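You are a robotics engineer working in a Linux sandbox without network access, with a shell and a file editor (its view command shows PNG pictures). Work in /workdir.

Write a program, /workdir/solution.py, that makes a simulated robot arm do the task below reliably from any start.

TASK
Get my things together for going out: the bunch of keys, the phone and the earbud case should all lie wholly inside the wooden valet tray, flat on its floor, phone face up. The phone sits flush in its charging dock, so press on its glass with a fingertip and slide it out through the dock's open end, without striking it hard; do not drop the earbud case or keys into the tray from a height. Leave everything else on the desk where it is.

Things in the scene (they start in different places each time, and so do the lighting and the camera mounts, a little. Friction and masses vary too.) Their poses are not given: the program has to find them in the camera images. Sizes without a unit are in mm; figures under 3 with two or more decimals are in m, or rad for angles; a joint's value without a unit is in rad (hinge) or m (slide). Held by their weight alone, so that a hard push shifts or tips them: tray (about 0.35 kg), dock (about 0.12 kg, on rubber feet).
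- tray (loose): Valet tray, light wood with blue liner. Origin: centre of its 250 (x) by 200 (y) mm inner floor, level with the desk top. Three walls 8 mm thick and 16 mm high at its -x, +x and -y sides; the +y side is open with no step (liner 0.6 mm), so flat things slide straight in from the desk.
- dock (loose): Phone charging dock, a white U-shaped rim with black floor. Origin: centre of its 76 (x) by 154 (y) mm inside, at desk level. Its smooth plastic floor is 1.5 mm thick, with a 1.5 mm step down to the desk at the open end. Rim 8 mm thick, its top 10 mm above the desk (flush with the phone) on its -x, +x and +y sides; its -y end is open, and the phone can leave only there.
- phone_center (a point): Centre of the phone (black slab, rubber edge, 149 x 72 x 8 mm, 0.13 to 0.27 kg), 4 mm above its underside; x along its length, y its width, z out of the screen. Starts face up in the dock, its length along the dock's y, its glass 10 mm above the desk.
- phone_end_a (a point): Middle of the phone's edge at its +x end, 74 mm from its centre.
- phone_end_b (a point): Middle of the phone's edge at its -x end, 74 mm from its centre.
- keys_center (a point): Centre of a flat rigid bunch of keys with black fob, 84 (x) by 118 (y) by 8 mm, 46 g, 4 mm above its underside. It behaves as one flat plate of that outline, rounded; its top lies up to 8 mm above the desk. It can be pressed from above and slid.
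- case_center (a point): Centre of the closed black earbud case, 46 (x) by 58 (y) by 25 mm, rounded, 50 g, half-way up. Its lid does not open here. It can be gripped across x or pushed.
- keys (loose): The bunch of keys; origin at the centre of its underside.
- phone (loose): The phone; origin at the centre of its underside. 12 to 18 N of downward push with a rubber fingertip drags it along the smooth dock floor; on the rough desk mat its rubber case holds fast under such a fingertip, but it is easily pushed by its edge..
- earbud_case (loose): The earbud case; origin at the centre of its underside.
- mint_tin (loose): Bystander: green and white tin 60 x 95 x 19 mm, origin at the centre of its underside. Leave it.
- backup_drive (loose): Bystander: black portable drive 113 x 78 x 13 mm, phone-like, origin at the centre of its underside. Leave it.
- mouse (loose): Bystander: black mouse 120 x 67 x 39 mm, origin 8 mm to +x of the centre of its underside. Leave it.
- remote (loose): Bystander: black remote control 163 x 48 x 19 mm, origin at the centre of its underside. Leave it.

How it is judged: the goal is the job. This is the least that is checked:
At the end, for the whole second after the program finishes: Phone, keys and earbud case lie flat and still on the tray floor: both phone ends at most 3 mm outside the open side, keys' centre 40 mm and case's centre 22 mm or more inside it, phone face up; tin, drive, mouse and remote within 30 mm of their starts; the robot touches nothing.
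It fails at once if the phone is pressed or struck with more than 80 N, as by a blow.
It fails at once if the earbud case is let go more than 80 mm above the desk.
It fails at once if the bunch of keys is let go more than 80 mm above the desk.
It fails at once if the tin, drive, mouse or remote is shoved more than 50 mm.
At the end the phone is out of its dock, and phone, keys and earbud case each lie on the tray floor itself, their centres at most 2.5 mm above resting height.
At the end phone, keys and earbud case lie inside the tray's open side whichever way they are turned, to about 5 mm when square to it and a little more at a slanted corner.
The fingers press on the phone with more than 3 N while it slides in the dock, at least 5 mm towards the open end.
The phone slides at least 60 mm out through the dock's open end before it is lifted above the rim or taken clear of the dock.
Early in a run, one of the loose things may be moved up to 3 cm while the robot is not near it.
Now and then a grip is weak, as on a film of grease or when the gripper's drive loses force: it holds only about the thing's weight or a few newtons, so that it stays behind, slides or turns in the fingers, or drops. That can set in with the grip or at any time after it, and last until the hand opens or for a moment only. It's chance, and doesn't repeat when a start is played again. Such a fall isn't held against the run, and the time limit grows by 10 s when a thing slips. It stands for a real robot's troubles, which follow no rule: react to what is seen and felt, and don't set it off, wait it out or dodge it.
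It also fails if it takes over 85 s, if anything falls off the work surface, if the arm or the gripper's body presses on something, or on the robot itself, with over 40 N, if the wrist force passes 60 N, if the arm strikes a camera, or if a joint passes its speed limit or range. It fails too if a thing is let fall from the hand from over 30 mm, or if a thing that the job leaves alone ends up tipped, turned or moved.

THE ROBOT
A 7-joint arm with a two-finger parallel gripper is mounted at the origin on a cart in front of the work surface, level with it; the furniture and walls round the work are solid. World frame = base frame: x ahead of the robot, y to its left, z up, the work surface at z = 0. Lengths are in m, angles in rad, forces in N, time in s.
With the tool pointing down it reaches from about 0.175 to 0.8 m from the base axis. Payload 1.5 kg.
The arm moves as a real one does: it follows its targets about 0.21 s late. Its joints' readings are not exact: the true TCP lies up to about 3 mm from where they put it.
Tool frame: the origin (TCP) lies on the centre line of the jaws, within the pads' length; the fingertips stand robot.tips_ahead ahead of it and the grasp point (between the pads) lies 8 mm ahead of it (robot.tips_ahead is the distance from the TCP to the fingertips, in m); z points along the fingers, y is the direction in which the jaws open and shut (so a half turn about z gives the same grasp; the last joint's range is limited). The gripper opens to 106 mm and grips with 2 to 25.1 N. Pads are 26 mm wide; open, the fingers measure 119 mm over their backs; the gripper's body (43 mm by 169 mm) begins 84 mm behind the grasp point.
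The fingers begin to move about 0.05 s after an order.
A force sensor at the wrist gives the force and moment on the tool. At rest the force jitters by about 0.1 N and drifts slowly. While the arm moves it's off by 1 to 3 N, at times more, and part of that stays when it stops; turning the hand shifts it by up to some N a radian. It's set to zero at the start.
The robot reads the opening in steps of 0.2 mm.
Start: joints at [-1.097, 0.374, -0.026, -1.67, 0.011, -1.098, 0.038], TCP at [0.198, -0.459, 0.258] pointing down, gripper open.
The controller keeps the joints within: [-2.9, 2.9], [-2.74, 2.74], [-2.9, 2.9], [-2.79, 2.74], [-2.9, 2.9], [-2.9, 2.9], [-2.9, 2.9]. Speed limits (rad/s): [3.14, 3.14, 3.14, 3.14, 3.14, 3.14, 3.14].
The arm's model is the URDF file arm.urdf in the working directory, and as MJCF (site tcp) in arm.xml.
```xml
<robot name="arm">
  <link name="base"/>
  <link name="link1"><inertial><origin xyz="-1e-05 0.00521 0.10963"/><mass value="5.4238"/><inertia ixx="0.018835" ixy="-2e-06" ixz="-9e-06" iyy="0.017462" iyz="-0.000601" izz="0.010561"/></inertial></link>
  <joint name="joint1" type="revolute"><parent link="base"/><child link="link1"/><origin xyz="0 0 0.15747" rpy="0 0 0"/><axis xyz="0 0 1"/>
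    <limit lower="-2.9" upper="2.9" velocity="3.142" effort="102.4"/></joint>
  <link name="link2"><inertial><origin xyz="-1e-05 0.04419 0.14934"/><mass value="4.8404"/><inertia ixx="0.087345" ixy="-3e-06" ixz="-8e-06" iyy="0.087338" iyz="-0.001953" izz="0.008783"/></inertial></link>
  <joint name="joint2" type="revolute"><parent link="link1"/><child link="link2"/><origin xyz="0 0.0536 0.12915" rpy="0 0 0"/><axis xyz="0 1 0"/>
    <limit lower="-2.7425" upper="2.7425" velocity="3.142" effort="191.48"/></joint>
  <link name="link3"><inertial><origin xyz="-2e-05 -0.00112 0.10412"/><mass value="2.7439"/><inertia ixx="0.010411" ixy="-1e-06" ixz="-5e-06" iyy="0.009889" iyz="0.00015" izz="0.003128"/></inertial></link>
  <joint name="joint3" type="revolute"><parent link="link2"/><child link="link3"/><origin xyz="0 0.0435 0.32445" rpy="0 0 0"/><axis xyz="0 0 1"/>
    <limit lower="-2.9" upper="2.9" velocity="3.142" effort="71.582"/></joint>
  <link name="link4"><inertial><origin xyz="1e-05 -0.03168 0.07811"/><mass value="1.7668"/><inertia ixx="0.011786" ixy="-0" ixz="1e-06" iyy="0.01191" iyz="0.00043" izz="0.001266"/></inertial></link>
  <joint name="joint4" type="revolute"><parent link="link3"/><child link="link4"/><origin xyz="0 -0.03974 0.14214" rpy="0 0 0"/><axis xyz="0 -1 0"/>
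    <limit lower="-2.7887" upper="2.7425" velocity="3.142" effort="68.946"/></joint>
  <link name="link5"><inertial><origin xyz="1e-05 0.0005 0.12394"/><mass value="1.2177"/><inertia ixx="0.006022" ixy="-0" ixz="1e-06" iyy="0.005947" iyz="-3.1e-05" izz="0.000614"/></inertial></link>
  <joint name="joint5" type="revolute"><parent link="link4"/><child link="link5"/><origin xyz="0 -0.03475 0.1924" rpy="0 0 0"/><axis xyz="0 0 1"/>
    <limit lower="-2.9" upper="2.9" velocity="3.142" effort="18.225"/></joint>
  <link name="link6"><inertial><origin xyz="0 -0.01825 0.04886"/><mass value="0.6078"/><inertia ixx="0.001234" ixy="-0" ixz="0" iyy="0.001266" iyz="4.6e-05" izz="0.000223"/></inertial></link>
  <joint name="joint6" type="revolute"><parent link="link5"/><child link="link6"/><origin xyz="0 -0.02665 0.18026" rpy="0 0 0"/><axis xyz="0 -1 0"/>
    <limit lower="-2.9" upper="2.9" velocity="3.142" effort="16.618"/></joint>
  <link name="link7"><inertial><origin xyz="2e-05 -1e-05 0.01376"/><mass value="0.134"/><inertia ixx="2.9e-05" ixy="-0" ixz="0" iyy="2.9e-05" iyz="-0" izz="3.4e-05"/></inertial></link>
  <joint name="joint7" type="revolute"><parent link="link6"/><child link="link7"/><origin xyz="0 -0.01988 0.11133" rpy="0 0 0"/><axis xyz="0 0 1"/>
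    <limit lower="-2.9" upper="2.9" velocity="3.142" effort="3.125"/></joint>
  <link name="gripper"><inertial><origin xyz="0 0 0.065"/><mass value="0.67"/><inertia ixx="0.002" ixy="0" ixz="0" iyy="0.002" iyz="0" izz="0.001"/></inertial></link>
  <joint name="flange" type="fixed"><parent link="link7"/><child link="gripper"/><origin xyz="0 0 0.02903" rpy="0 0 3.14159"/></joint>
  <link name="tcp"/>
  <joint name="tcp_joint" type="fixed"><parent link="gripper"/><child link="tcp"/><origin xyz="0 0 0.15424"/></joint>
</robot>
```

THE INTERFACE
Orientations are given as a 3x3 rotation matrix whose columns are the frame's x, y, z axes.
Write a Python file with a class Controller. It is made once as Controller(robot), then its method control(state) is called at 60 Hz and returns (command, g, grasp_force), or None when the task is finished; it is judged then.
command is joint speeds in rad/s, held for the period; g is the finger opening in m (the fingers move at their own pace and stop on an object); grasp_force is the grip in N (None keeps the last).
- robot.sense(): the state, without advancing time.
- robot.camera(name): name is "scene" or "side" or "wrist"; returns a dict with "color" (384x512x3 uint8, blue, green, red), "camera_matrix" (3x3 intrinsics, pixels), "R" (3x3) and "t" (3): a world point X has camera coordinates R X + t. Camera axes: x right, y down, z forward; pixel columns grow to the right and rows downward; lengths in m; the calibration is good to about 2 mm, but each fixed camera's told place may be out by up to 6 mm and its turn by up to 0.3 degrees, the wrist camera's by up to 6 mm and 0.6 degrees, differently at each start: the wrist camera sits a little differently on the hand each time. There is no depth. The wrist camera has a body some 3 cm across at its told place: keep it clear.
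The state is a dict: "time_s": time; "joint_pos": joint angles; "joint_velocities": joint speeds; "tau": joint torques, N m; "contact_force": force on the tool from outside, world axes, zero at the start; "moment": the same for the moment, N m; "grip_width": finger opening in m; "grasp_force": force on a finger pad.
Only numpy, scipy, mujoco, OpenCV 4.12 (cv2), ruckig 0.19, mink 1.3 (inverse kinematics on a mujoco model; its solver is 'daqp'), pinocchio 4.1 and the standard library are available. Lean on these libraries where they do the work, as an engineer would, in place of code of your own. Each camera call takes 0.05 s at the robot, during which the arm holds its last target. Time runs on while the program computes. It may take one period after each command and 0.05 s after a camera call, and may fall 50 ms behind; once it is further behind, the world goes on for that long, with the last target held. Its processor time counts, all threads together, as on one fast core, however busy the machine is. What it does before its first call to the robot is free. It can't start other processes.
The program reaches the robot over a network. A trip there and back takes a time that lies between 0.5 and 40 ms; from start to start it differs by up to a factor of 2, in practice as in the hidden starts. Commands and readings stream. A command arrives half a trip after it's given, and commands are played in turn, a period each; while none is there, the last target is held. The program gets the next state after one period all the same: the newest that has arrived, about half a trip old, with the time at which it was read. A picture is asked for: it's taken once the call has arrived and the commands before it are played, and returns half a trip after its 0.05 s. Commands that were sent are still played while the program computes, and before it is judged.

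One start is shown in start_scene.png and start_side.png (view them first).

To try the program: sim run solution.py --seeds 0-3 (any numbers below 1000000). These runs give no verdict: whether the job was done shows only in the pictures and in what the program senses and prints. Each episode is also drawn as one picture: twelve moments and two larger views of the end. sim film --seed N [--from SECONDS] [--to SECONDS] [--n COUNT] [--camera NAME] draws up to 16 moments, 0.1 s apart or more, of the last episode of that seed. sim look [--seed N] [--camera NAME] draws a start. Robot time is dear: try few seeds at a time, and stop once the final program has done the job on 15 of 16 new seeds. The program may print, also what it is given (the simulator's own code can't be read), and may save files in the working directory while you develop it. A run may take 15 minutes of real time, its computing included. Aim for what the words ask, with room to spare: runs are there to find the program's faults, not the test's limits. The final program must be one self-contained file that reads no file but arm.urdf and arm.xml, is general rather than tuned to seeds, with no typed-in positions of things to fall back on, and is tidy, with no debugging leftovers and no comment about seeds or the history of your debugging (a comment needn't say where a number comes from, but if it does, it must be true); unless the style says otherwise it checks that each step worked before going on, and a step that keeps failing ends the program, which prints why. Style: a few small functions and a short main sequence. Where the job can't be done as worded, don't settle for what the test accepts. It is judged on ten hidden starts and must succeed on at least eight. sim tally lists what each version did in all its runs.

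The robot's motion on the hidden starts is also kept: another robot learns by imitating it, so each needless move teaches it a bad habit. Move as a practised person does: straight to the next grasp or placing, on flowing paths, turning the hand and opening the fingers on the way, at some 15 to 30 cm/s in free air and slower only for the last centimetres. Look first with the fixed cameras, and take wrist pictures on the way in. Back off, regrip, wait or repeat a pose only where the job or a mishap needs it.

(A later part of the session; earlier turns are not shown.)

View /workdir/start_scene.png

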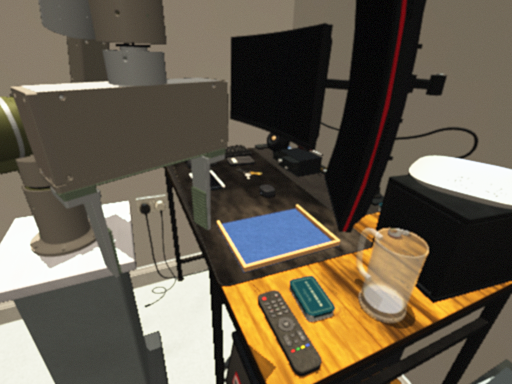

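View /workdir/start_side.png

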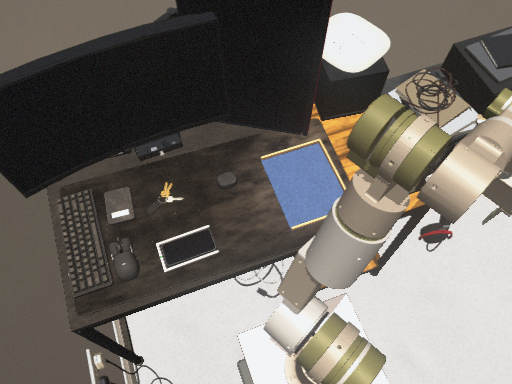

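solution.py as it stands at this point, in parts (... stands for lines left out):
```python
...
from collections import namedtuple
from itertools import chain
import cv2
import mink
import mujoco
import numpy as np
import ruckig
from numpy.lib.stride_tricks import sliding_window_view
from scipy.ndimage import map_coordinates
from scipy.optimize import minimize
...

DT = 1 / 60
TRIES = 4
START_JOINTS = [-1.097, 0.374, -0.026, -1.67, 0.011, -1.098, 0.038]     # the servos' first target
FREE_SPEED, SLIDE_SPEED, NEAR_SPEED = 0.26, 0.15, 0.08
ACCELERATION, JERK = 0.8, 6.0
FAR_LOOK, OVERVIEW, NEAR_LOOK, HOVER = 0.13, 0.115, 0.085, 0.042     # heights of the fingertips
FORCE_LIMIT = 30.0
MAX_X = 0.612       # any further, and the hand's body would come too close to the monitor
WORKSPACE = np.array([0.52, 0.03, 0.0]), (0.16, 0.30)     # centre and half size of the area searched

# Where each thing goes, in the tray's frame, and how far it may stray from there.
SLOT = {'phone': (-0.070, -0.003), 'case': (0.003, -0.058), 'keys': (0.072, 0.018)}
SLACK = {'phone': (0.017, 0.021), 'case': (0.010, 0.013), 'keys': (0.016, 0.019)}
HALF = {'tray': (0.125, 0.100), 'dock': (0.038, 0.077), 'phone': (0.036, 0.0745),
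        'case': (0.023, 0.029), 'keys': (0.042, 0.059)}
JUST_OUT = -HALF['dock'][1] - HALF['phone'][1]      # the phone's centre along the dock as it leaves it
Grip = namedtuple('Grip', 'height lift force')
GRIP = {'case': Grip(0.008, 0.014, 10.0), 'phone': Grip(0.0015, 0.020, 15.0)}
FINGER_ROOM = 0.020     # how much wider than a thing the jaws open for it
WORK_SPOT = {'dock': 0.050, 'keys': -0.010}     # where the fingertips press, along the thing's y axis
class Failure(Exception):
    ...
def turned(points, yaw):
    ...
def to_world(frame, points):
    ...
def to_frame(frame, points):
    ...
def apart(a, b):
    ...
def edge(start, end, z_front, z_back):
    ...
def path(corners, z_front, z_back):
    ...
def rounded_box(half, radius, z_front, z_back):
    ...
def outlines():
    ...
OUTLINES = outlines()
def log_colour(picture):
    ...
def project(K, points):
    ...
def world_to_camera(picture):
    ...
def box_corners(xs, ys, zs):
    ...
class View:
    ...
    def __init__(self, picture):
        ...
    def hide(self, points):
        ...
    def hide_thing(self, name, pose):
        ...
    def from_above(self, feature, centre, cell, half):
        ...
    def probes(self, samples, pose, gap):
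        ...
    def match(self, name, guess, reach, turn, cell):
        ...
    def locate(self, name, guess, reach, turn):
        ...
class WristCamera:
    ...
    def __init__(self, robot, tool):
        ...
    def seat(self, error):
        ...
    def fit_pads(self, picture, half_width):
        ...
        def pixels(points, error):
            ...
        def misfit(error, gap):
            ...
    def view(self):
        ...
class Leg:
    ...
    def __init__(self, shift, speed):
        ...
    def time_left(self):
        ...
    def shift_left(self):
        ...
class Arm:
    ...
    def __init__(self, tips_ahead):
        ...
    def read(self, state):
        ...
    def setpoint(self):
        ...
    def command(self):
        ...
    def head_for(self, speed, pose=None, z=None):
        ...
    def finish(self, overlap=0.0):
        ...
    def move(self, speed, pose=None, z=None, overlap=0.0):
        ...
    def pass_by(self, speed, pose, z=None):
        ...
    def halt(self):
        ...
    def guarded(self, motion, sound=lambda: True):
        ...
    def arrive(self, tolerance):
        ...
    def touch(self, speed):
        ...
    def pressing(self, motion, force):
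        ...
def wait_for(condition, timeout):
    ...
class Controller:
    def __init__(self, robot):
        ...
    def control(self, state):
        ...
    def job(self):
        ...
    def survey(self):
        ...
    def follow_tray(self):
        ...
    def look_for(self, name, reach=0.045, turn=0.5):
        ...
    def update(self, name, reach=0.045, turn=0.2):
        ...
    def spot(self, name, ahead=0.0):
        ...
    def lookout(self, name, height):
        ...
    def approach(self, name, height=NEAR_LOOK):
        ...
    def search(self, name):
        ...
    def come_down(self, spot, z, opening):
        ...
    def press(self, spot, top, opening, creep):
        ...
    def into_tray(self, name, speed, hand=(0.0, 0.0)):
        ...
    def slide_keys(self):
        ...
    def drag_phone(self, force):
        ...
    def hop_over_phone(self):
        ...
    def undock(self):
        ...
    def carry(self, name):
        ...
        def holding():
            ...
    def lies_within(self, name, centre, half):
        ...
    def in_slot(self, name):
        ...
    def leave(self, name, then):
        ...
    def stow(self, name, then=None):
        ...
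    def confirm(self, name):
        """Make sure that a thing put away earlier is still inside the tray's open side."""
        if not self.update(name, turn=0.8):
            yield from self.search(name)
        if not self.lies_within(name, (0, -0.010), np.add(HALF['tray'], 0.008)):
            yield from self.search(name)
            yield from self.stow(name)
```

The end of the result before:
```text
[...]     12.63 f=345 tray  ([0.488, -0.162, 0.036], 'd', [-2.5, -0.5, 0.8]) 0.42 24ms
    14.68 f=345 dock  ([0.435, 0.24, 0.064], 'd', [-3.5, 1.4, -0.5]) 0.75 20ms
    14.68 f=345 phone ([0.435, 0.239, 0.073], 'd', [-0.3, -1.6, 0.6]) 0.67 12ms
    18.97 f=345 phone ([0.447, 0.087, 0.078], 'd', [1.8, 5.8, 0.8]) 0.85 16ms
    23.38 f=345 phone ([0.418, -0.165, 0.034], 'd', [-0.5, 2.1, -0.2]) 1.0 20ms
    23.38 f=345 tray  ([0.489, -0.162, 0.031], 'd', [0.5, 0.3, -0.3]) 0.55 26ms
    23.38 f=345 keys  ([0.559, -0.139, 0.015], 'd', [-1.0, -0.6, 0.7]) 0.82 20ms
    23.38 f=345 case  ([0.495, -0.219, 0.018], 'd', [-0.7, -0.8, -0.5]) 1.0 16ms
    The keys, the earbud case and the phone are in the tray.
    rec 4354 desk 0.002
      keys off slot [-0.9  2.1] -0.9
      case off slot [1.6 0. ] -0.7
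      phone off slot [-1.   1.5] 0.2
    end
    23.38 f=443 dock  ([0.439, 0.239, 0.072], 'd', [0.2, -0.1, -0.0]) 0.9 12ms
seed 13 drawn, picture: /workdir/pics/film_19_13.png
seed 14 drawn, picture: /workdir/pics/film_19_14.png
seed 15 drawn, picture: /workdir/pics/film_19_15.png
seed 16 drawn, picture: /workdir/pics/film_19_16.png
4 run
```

```bash
cd /workdir; python - <<'E'
s=open('solution.py').read()
a="""        if not self.lies_within(name, (0, -0.010), np.add(HALF['tray'], 0.008)):
"""
b="""        if not self.lies_within(name, (0, -0.010), np.add(HALF['tray'], 0.008)):    # lenient only at the walls
"""
assert a in s; s=s.replace(a,b)
s=s.replace("is still inside the tray's open side.","still lies wholly in the tray.")
s=s.replace("FORCE_LIMIT = 30.0\n","FORCE_LIMIT = 30.0  # at the wrist; a guarded motion stops at more\n")
open('solution.py','w').write(s)
E
sed -n '/    def locate/,/^class Arm/p' solution.py; awk 'length>120' solution.py; wc -l solution.py; sim run solution.py --seeds 100-107
```

```text
    def locate(self, name, guess, reach, turn):
        """The thing's pose within reach and turn of the guess, or None if it isn't seen there."""
        cell = {'tray': 0.010, 'dock': 0.005}.get(name, 0.004)
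        contrast, _, axes = self.match(name, guess, reach, turn, cell)
        pose = np.array([axis[i] for axis, i in zip(axes, np.unravel_index(contrast.argmax(), contrast.shape))])
        for finer, needed in ((cell / 2.5, 0.15), (0.001, 0.3)):
            contrast, in_sight, axes = self.match(name, pose, 1.5 * cell, 2 * cell / np.hypot(*HALF[name]), finer)
            if contrast.max() < needed:
                return None
            fit = contrast / np.maximum(in_sight, 0.25)
            weights = np.maximum(fit - 0.93 * fit.max(), 0)
            pose = np.array([np.average(grid, weights=weights) for grid in np.meshgrid(*axes, indexing='ij')])
            cell = finer
        return pose


class WristCamera:
    """The wrist camera, with its true seat on the hand found from the green finger pads."""

    def __init__(self, robot, tool):
        self.robot = robot
        picture = robot.camera('wrist')
        self.K = picture['camera_matrix']
        self.told = world_to_camera(picture) @ tool
        self.mount = self.seat(self.fit_pads(picture, robot.sense()['grip_width'] / 2))

    def seat(self, error):
        """Tool-to-camera transform for a mounting error (x, y, z, roll), in mm and 5 mrad."""
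        shift = mink.SE3.from_rotation_and_translation(mink.SO3.from_z_radians(error[3] / 200), error[:3] / 1000)
        return self.told @ shift.as_matrix()

    def fit_pads(self, picture, half_width):
        """The mounting error that lays the pads' outlines on their green patches."""
        blue, green, red = cv2.split(log_colour(picture))
        greenness = green - (blue + red) / 2

        def pixels(points, error):
            mount = self.seat(error)
            return project(self.K, points @ mount[:3, :3].T + mount[:3, 3])

        points, normals = [], []
        for side in (-1, 1):
            pad = box_corners((-0.0122, 0.0122), (side * half_width, side * (half_width + 0.003)), (-0.033, 0.018))
            corners = pixels(pad, np.zeros(4))
            hull = cv2.convexHull(corners.astype(np.float32), returnPoints=False)[:, 0]
            for a, b in zip(hull, np.roll(hull, -1)):
                along = corners[b] - corners[a]
                count = int(np.linalg.norm(along) / 4)
                points += list(np.linspace(pad[a], pad[b], count + 2)[1:-1])
                normals += [along[::-1] * (1, -1) / np.linalg.norm(along)] * count
        points, normals = np.array(points), np.array(normals)

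        def misfit(error, gap):
            edges = pixels(points, error)
            inner, outer = (map_coordinates(greenness, (edges + s * gap * normals).T[::-1], order=1, mode='nearest')
                            for s in (-1, 1))
            return -np.tanh((inner - outer) / 0.1).mean()

        grid = box_corners(range(-6, 7, 3), range(-6, 7, 3), range(-6, 7, 4))
        error = min(np.c_[grid, np.zeros(len(grid))], key=lambda e: misfit(e, 6))
        for gap in (4, 1.5):
            fit = minimize(misfit, error, (gap,), 'Nelder-Mead', options={
                'initial_simplex': error + np.eye(5, 4) * gap / 2, 'xatol': 0.1, 'fatol': 0.01})
            error = fit.x
        if fit.fun > -0.3:
            raise Failure('the finger pads are not visible in the wrist camera')
        return error

    def view(self):
        """A picture with the corrected camera pose and the hand masked out."""
        before = self.robot.sense()['grip_width']
        picture = self.robot.camera('wrist')
        narrow, wide = np.sort([before, self.robot.sense()['grip_width']]) / 2
        hand = [box_corners((-0.016, 0.016), (-0.09, 0.09), (-0.075, -0.072))]
        for s in (-1, 1):
            hand.append(np.r_[box_corners((-0.015, 0.015), (s * (narrow - 0.001), s * (wide + 0.008)), [0.020]),
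                              box_corners((-0.016, 0.016), (s * (narrow - 0.001), s * (wide + 0.014)), [-0.070])])
        pose = (self.mount @ np.linalg.inv(self.told) @ world_to_camera(picture))[:3]
        view = View({**picture, 'R': pose[:, :3], 't': pose[:, 3]})
        for part in hand:
            view.hide(part @ self.mount[:3, :3].T + self.mount[:3, 3])
        return view


# ---------------------------------------------------------------- motion

class Leg:
    """A straight, jerk-limited displacement of the hand."""

    def __init__(self, shift, speed):
        self.shift, self.time = shift, 0.0
        self.length = max(np.linalg.norm(shift[:3]), 0.15 * abs(shift[3]), 1e-6)
        request = ruckig.InputParameter(1)
        request.target_position, request.max_velocity = [self.length], [speed]
        request.max_acceleration, request.max_jerk = [ACCELERATION], [JERK]
        self.profile = ruckig.Trajectory(1)
        ruckig.Ruckig(1).calculate(request, self.profile)

    def time_left(self):
        return self.profile.duration - self.time

    def shift_left(self):
        return self.shift * (1 - self.profile.at_time(self.time)[0][0] / self.length)


class Arm:
642 solution.py
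seed 100: ran (25.48 s, 0.05 s of it while the program computed)
  peaks (forces smoothed over 0.04 s; joint_speed as a share of its limit): {'wrist_N': 19.38, 'joint_speed': 0.23}
  printed:
    The keys, the earbud case and the phone are in the tray.
seed 101: ran (25.89 s)
  peaks (forces smoothed over 0.04 s; joint_speed as a share of its limit): {'wrist_N': 20.61, 'joint_speed': 0.3}
  printed:
    The keys, the earbud case and the phone are in the tray.
seed 102: ran (25.72 s)
  peaks (forces smoothed over 0.04 s; joint_speed as a share of its limit): {'wrist_N': 18.4, 'joint_speed': 0.23}
  printed:
    The keys, the earbud case and the phone are in the tray.
seed 103: ran (26.57 s)
  peaks (forces smoothed over 0.04 s; joint_speed as a share of its limit): {'wrist_N': 18.79, 'joint_speed': 0.25}
  printed:
    The keys, the earbud case and the phone are in the tray.
seed 104: ran (25.83 s)
  peaks (forces smoothed over 0.04 s; joint_speed as a share of its limit): {'wrist_N': 18.27, 'joint_speed': 0.23}
  printed:
    The keys, the earbud case and the phone are in the tray.
seed 105: ran (25.23 s)
  peaks (forces smoothed over 0.04 s; joint_speed as a share of its limit): {'wrist_N': 18.82, 'joint_speed': 0.2}
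  printed:
    The keys, the earbud case and the phone are in the tray.
seed 106: ran (26.2 s)
  peaks (forces smoothed over 0.04 s; joint_speed as a share of its limit): {'wrist_N': 18.86, 'joint_speed': 0.22}
  printed:
    The keys, the earbud case and the phone are in the tray.
seed 107: ran (28.46 s)
  peaks (forces smoothed over 0.04 s; joint_speed as a share of its limit): {'wrist_N': 20.23, 'joint_speed': 0.29}
  printed:
    The phone did not get to the right place in the tray; looking again.
    The keys, the earbud case and the phone are in the tray.
seed 100 drawn, picture: /workdir/pics/film_27_100.png
seed 101 drawn, picture: /workdir/pics/film_27_101.png
seed 102 drawn, picture: /workdir/pics/film_27_102.png
seed 103 drawn, picture: /workdir/pics/film_27_103.png
seed 104 drawn, picture: /workdir/pics/film_27_104.png
seed 105 drawn, picture: /workdir/pics/film_27_105.png
seed 106 drawn, picture: /workdir/pics/film_27_106.png
seed 107 drawn, picture: /workdir/pics/film_27_107.png
8 run
```

```bash
cd /workdir; cat > dev/ends.py <<'E'
import cv2,numpy as np,sys,glob
ims=[]
for s in range(int(sys.argv[1]),int(sys.argv[2])+1):
    f=sorted(glob.glob(f'pics/film_*_{s}.png'))[-1]; im=cv2.imread(f)[675:]; im=(255*(im/255.)**.7).astype(np.uint8); im=cv2.resize(im,None,fx=.82,fy=.82,interpolation=cv2.INTER_AREA); cv2.putText(im,str(s),(5,45),0,.9,(0,255,0),2); ims.append(im)
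cv2.imwrite('dev/a.png',np.vstack([np.hstack(ims[i:i+2]) for i in range(0,len(ims),2)]))
E
python dev/ends.py 100 107; sim film --seed 107 --from 20.3 --to 25 --n 16 --camera wrist
```

View /workdir/dev/a.png

```text
picture: /workdir/pics/part_4_107.png
```

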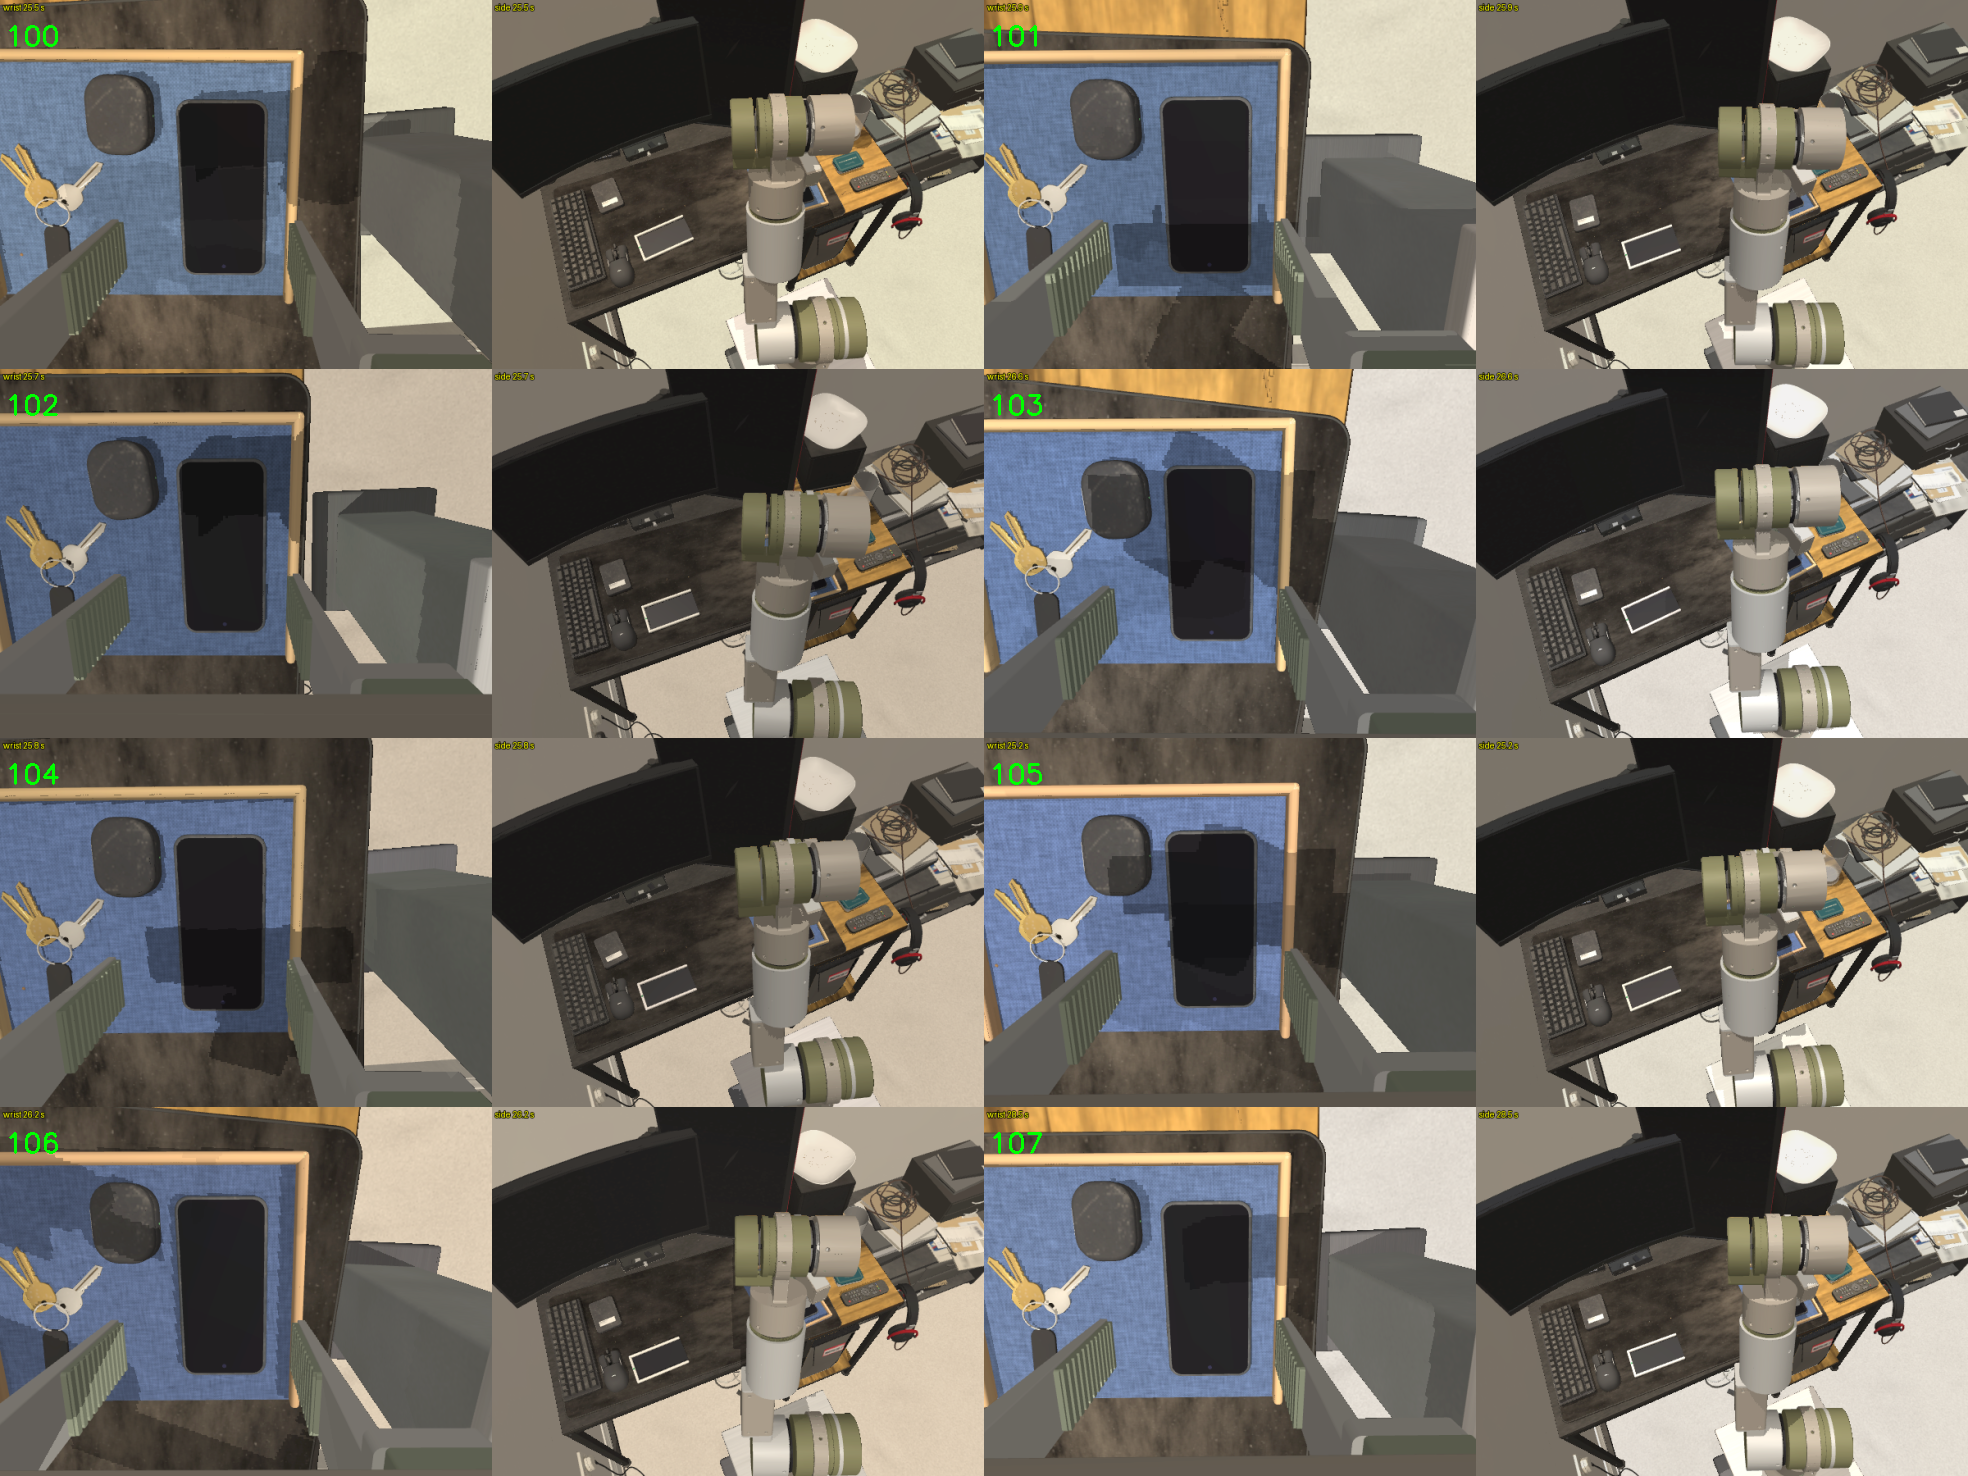

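View /workdir/pics/part_4_107.png

```bash
cd /workdir; sim run solution.py --seeds 108-115 | grep -v drawn; python dev/ends.py 108 115
```

View /workdir/dev/a.png

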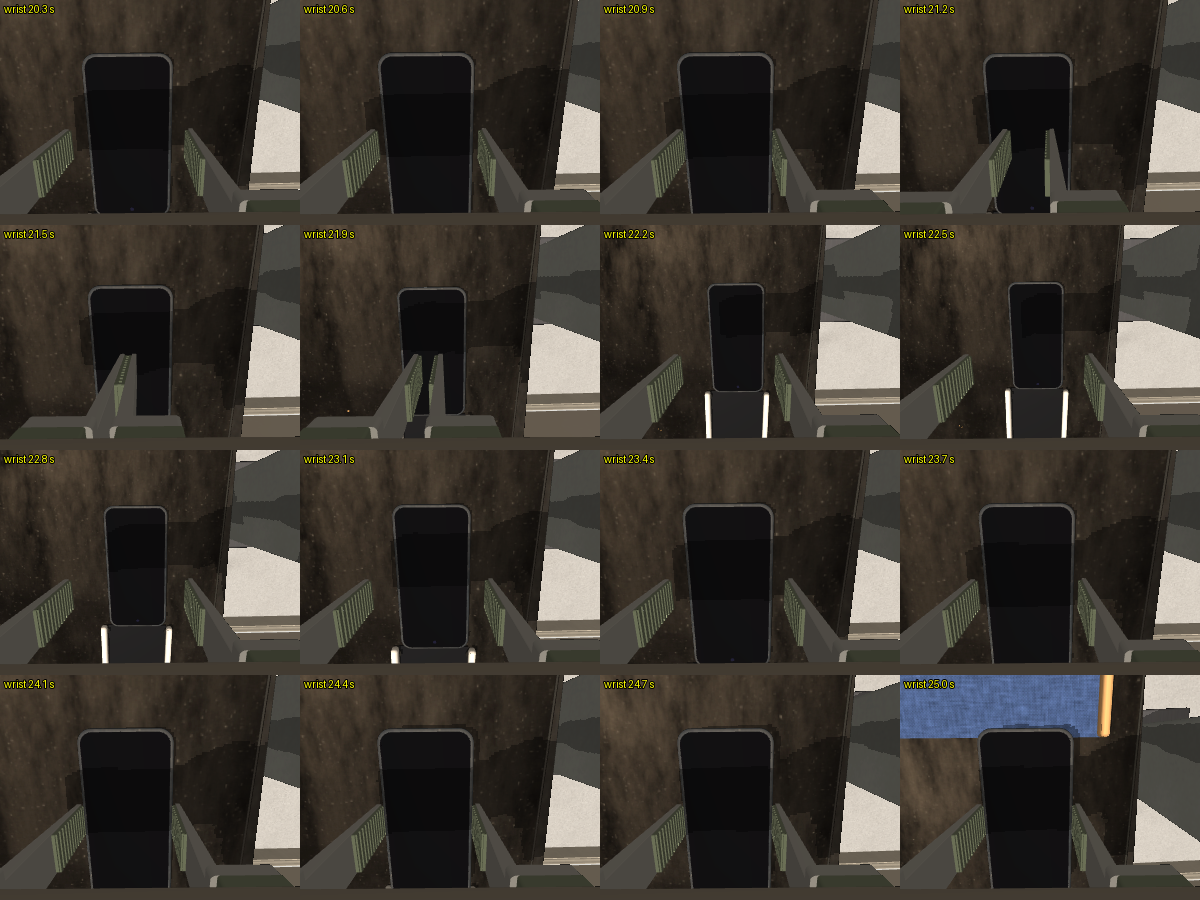

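```text
seed 108: ran (25.9 s, 0.07 s of it while the program computed)
  peaks (forces smoothed over 0.04 s; joint_speed as a share of its limit): {'wrist_N': 18.35, 'joint_speed': 0.21}
  printed:
    The keys, the earbud case and the phone are in the tray.
seed 109: ran (25.48 s)
  peaks (forces smoothed over 0.04 s; joint_speed as a share of its limit): {'wrist_N': 19.87, 'joint_speed': 0.21}
  printed:
    The keys, the earbud case and the phone are in the tray.
seed 110: ran (26.27 s)
  peaks (forces smoothed over 0.04 s; joint_speed as a share of its limit): {'wrist_N': 17.99, 'joint_speed': 0.21}
  printed:
    The keys, the earbud case and the phone are in the tray.
seed 111: ran (26.44 s)
  peaks (forces smoothed over 0.04 s; joint_speed as a share of its limit): {'wrist_N': 18.2, 'joint_speed': 0.29}
  printed:
    The keys, the earbud case and the phone are in the tray.
seed 112: ran (26.28 s)
  peaks (forces smoothed over 0.04 s; joint_speed as a share of its limit): {'wrist_N': 18.39, 'joint_speed': 0.21}
  printed:
    The keys, the earbud case and the phone are in the tray.
seed 113: ran (26.17 s)
  peaks (forces smoothed over 0.04 s; joint_speed as a share of its limit): {'wrist_N': 20.04, 'joint_speed': 0.25}
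  printed:
    The keys, the earbud case and the phone are in the tray.
seed 114: ran (26.28 s)
  peaks (forces smoothed over 0.04 s; joint_speed as a share of its limit): {'wrist_N': 20.5, 'joint_speed': 0.24}
  printed:
    The keys, the earbud case and the phone are in the tray.
seed 115: ran (25.67 s)
  peaks (forces smoothed over 0.04 s; joint_speed as a share of its limit): {'wrist_N': 19.8, 'joint_speed': 0.3}
  printed:
    The keys, the earbud case and the phone are in the tray.
8 run
```

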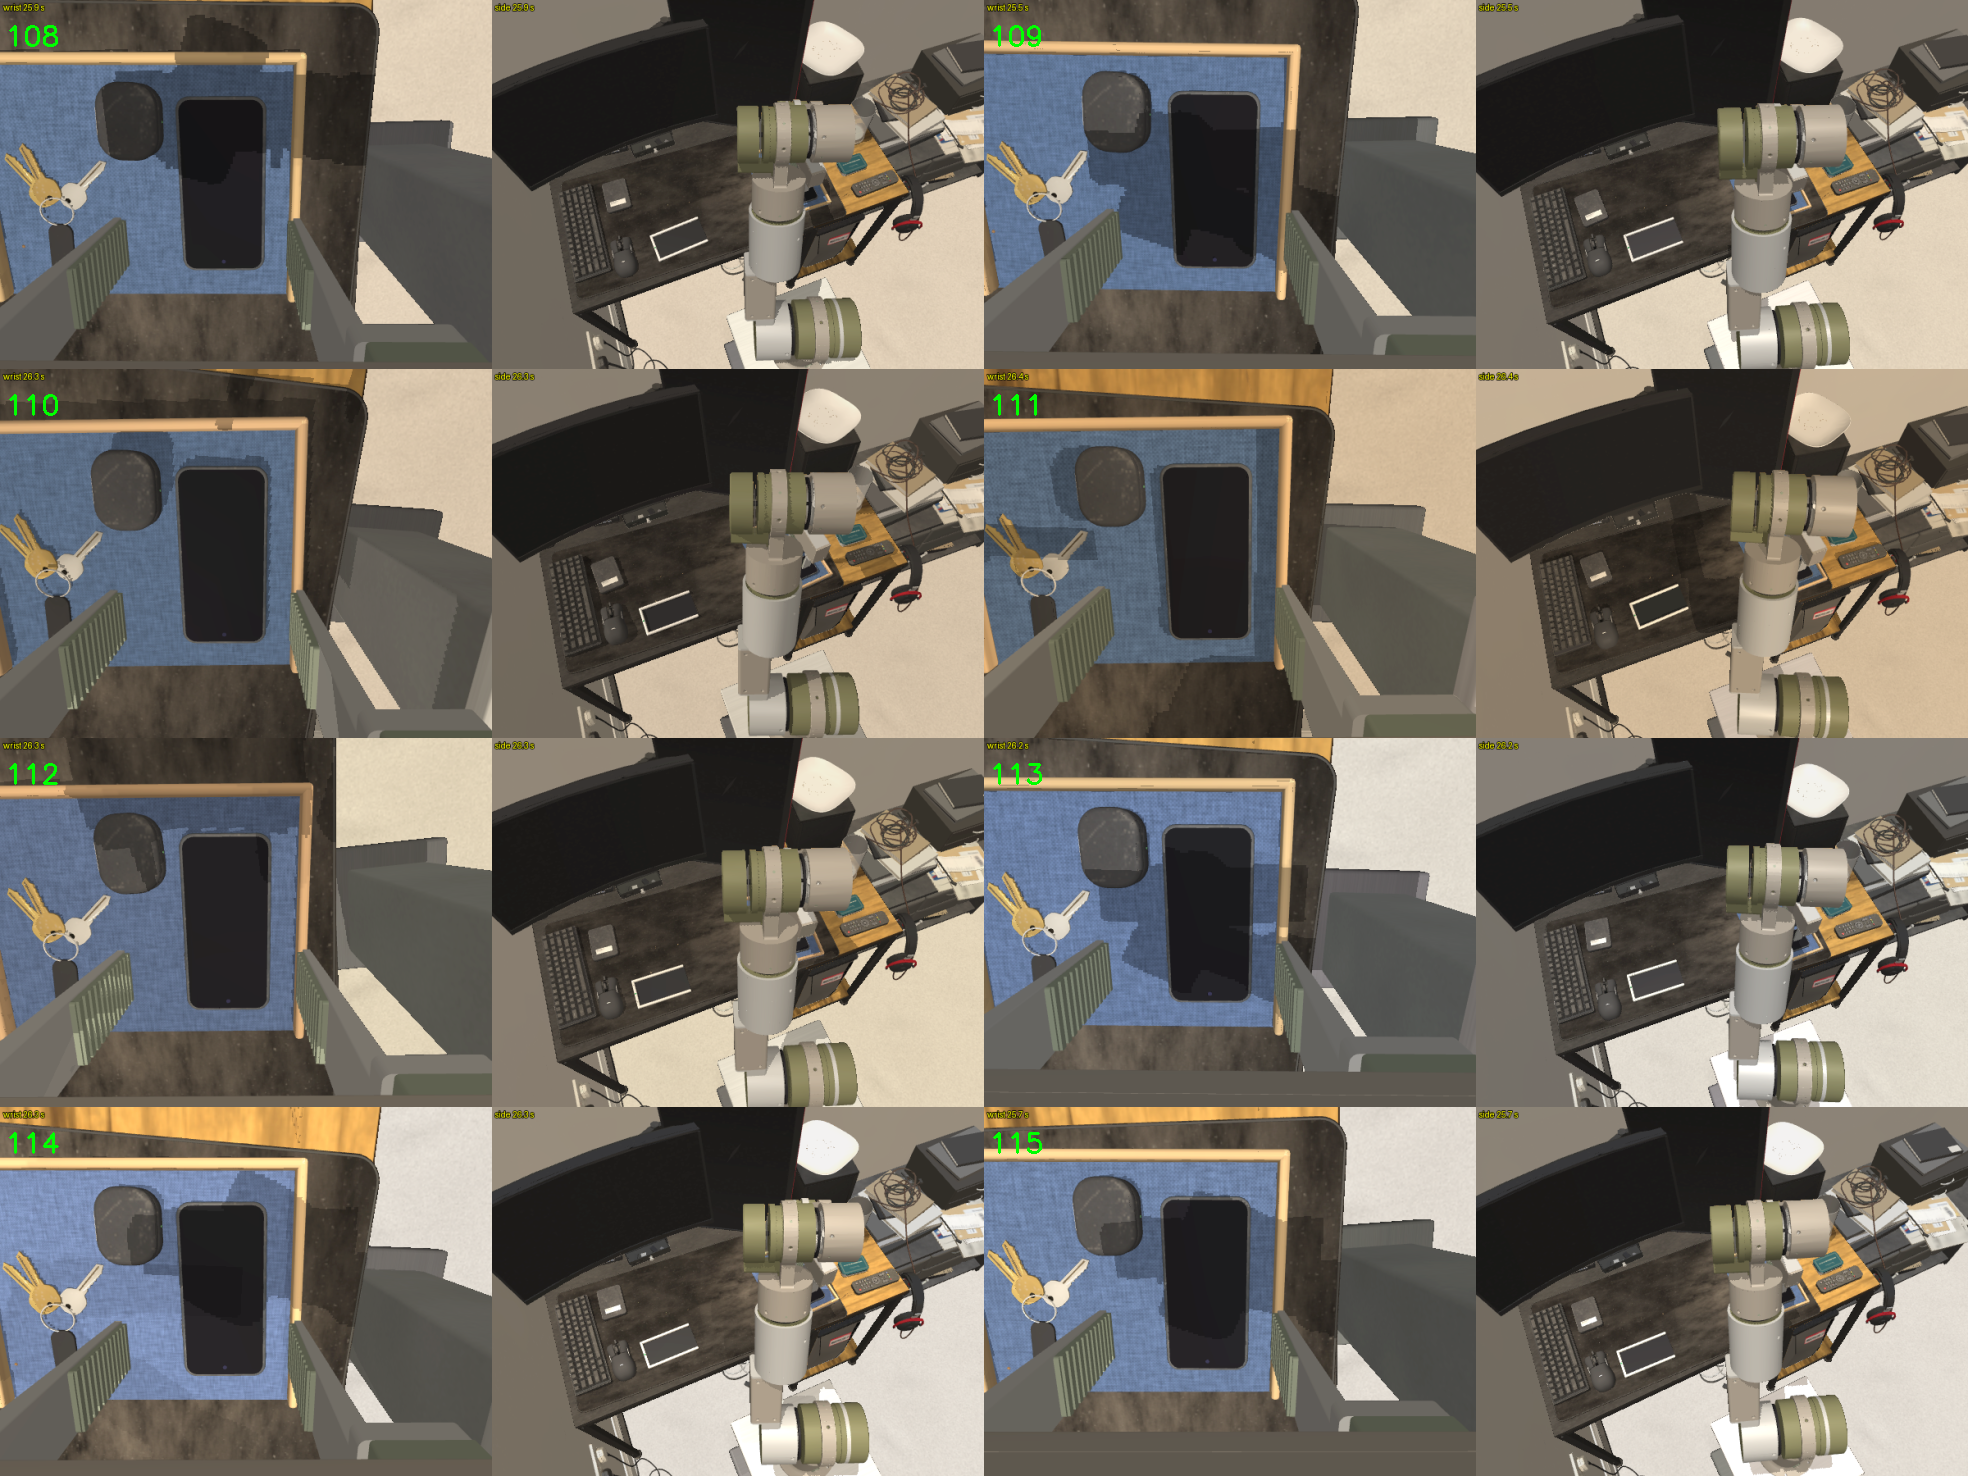

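```bash
cd /workdir; sim tally solution.py | tail -25; grep -n -i -E "seed|debug|open\(|print" solution.py
```

```text
version 1, dev/probe.py: 2 runs, on seeds 0-1; peak wrist force 0 N, highest fall 0 mm, largest shift of a thing to be left alone 0 mm
version 2, dev/trial.py: 1 runs, on seeds 0; peak wrist force 21 N, highest fall 0 mm, largest shift of a thing to be left alone 8 mm
version 3, dev/dbg.py: 2 runs, on seeds 1-2; peak wrist force 21 N, highest fall 0 mm, largest shift of a thing to be left alone 2 mm
version 4, dev/dbg.py: 4 runs, on seeds 3-6; peak wrist force 20 N, highest fall 0 mm, largest shift of a thing to be left alone 2 mm
version 5, dev/dbg.py: 3 runs, on seeds 7-9; peak wrist force 27 N, highest fall 8 mm, largest shift of a thing to be left alone 2 mm
version 6, dev/dbg.py: 3 runs, on seeds 10-12; peak wrist force 30 N, highest fall 8 mm, largest shift of a thing to be left alone 2 mm
version 7, dev/dbg.py: 4 runs, on seeds 13-16; peak wrist force 20 N, highest fall 0 mm, largest shift of a thing to be left alone 0 mm
version 8, solution.py as it stands: 16 runs, on seeds 100-115; peak wrist force 21 N, highest fall 0 mm, largest shift of a thing to be left alone 2 mm
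418:            print(f'Stopped: {failure}.')
435:        print('The keys, the earbud case and the phone are in the tray.')
630:            print(f'The {name} did not get to the right place in the tray; looking again.')
```

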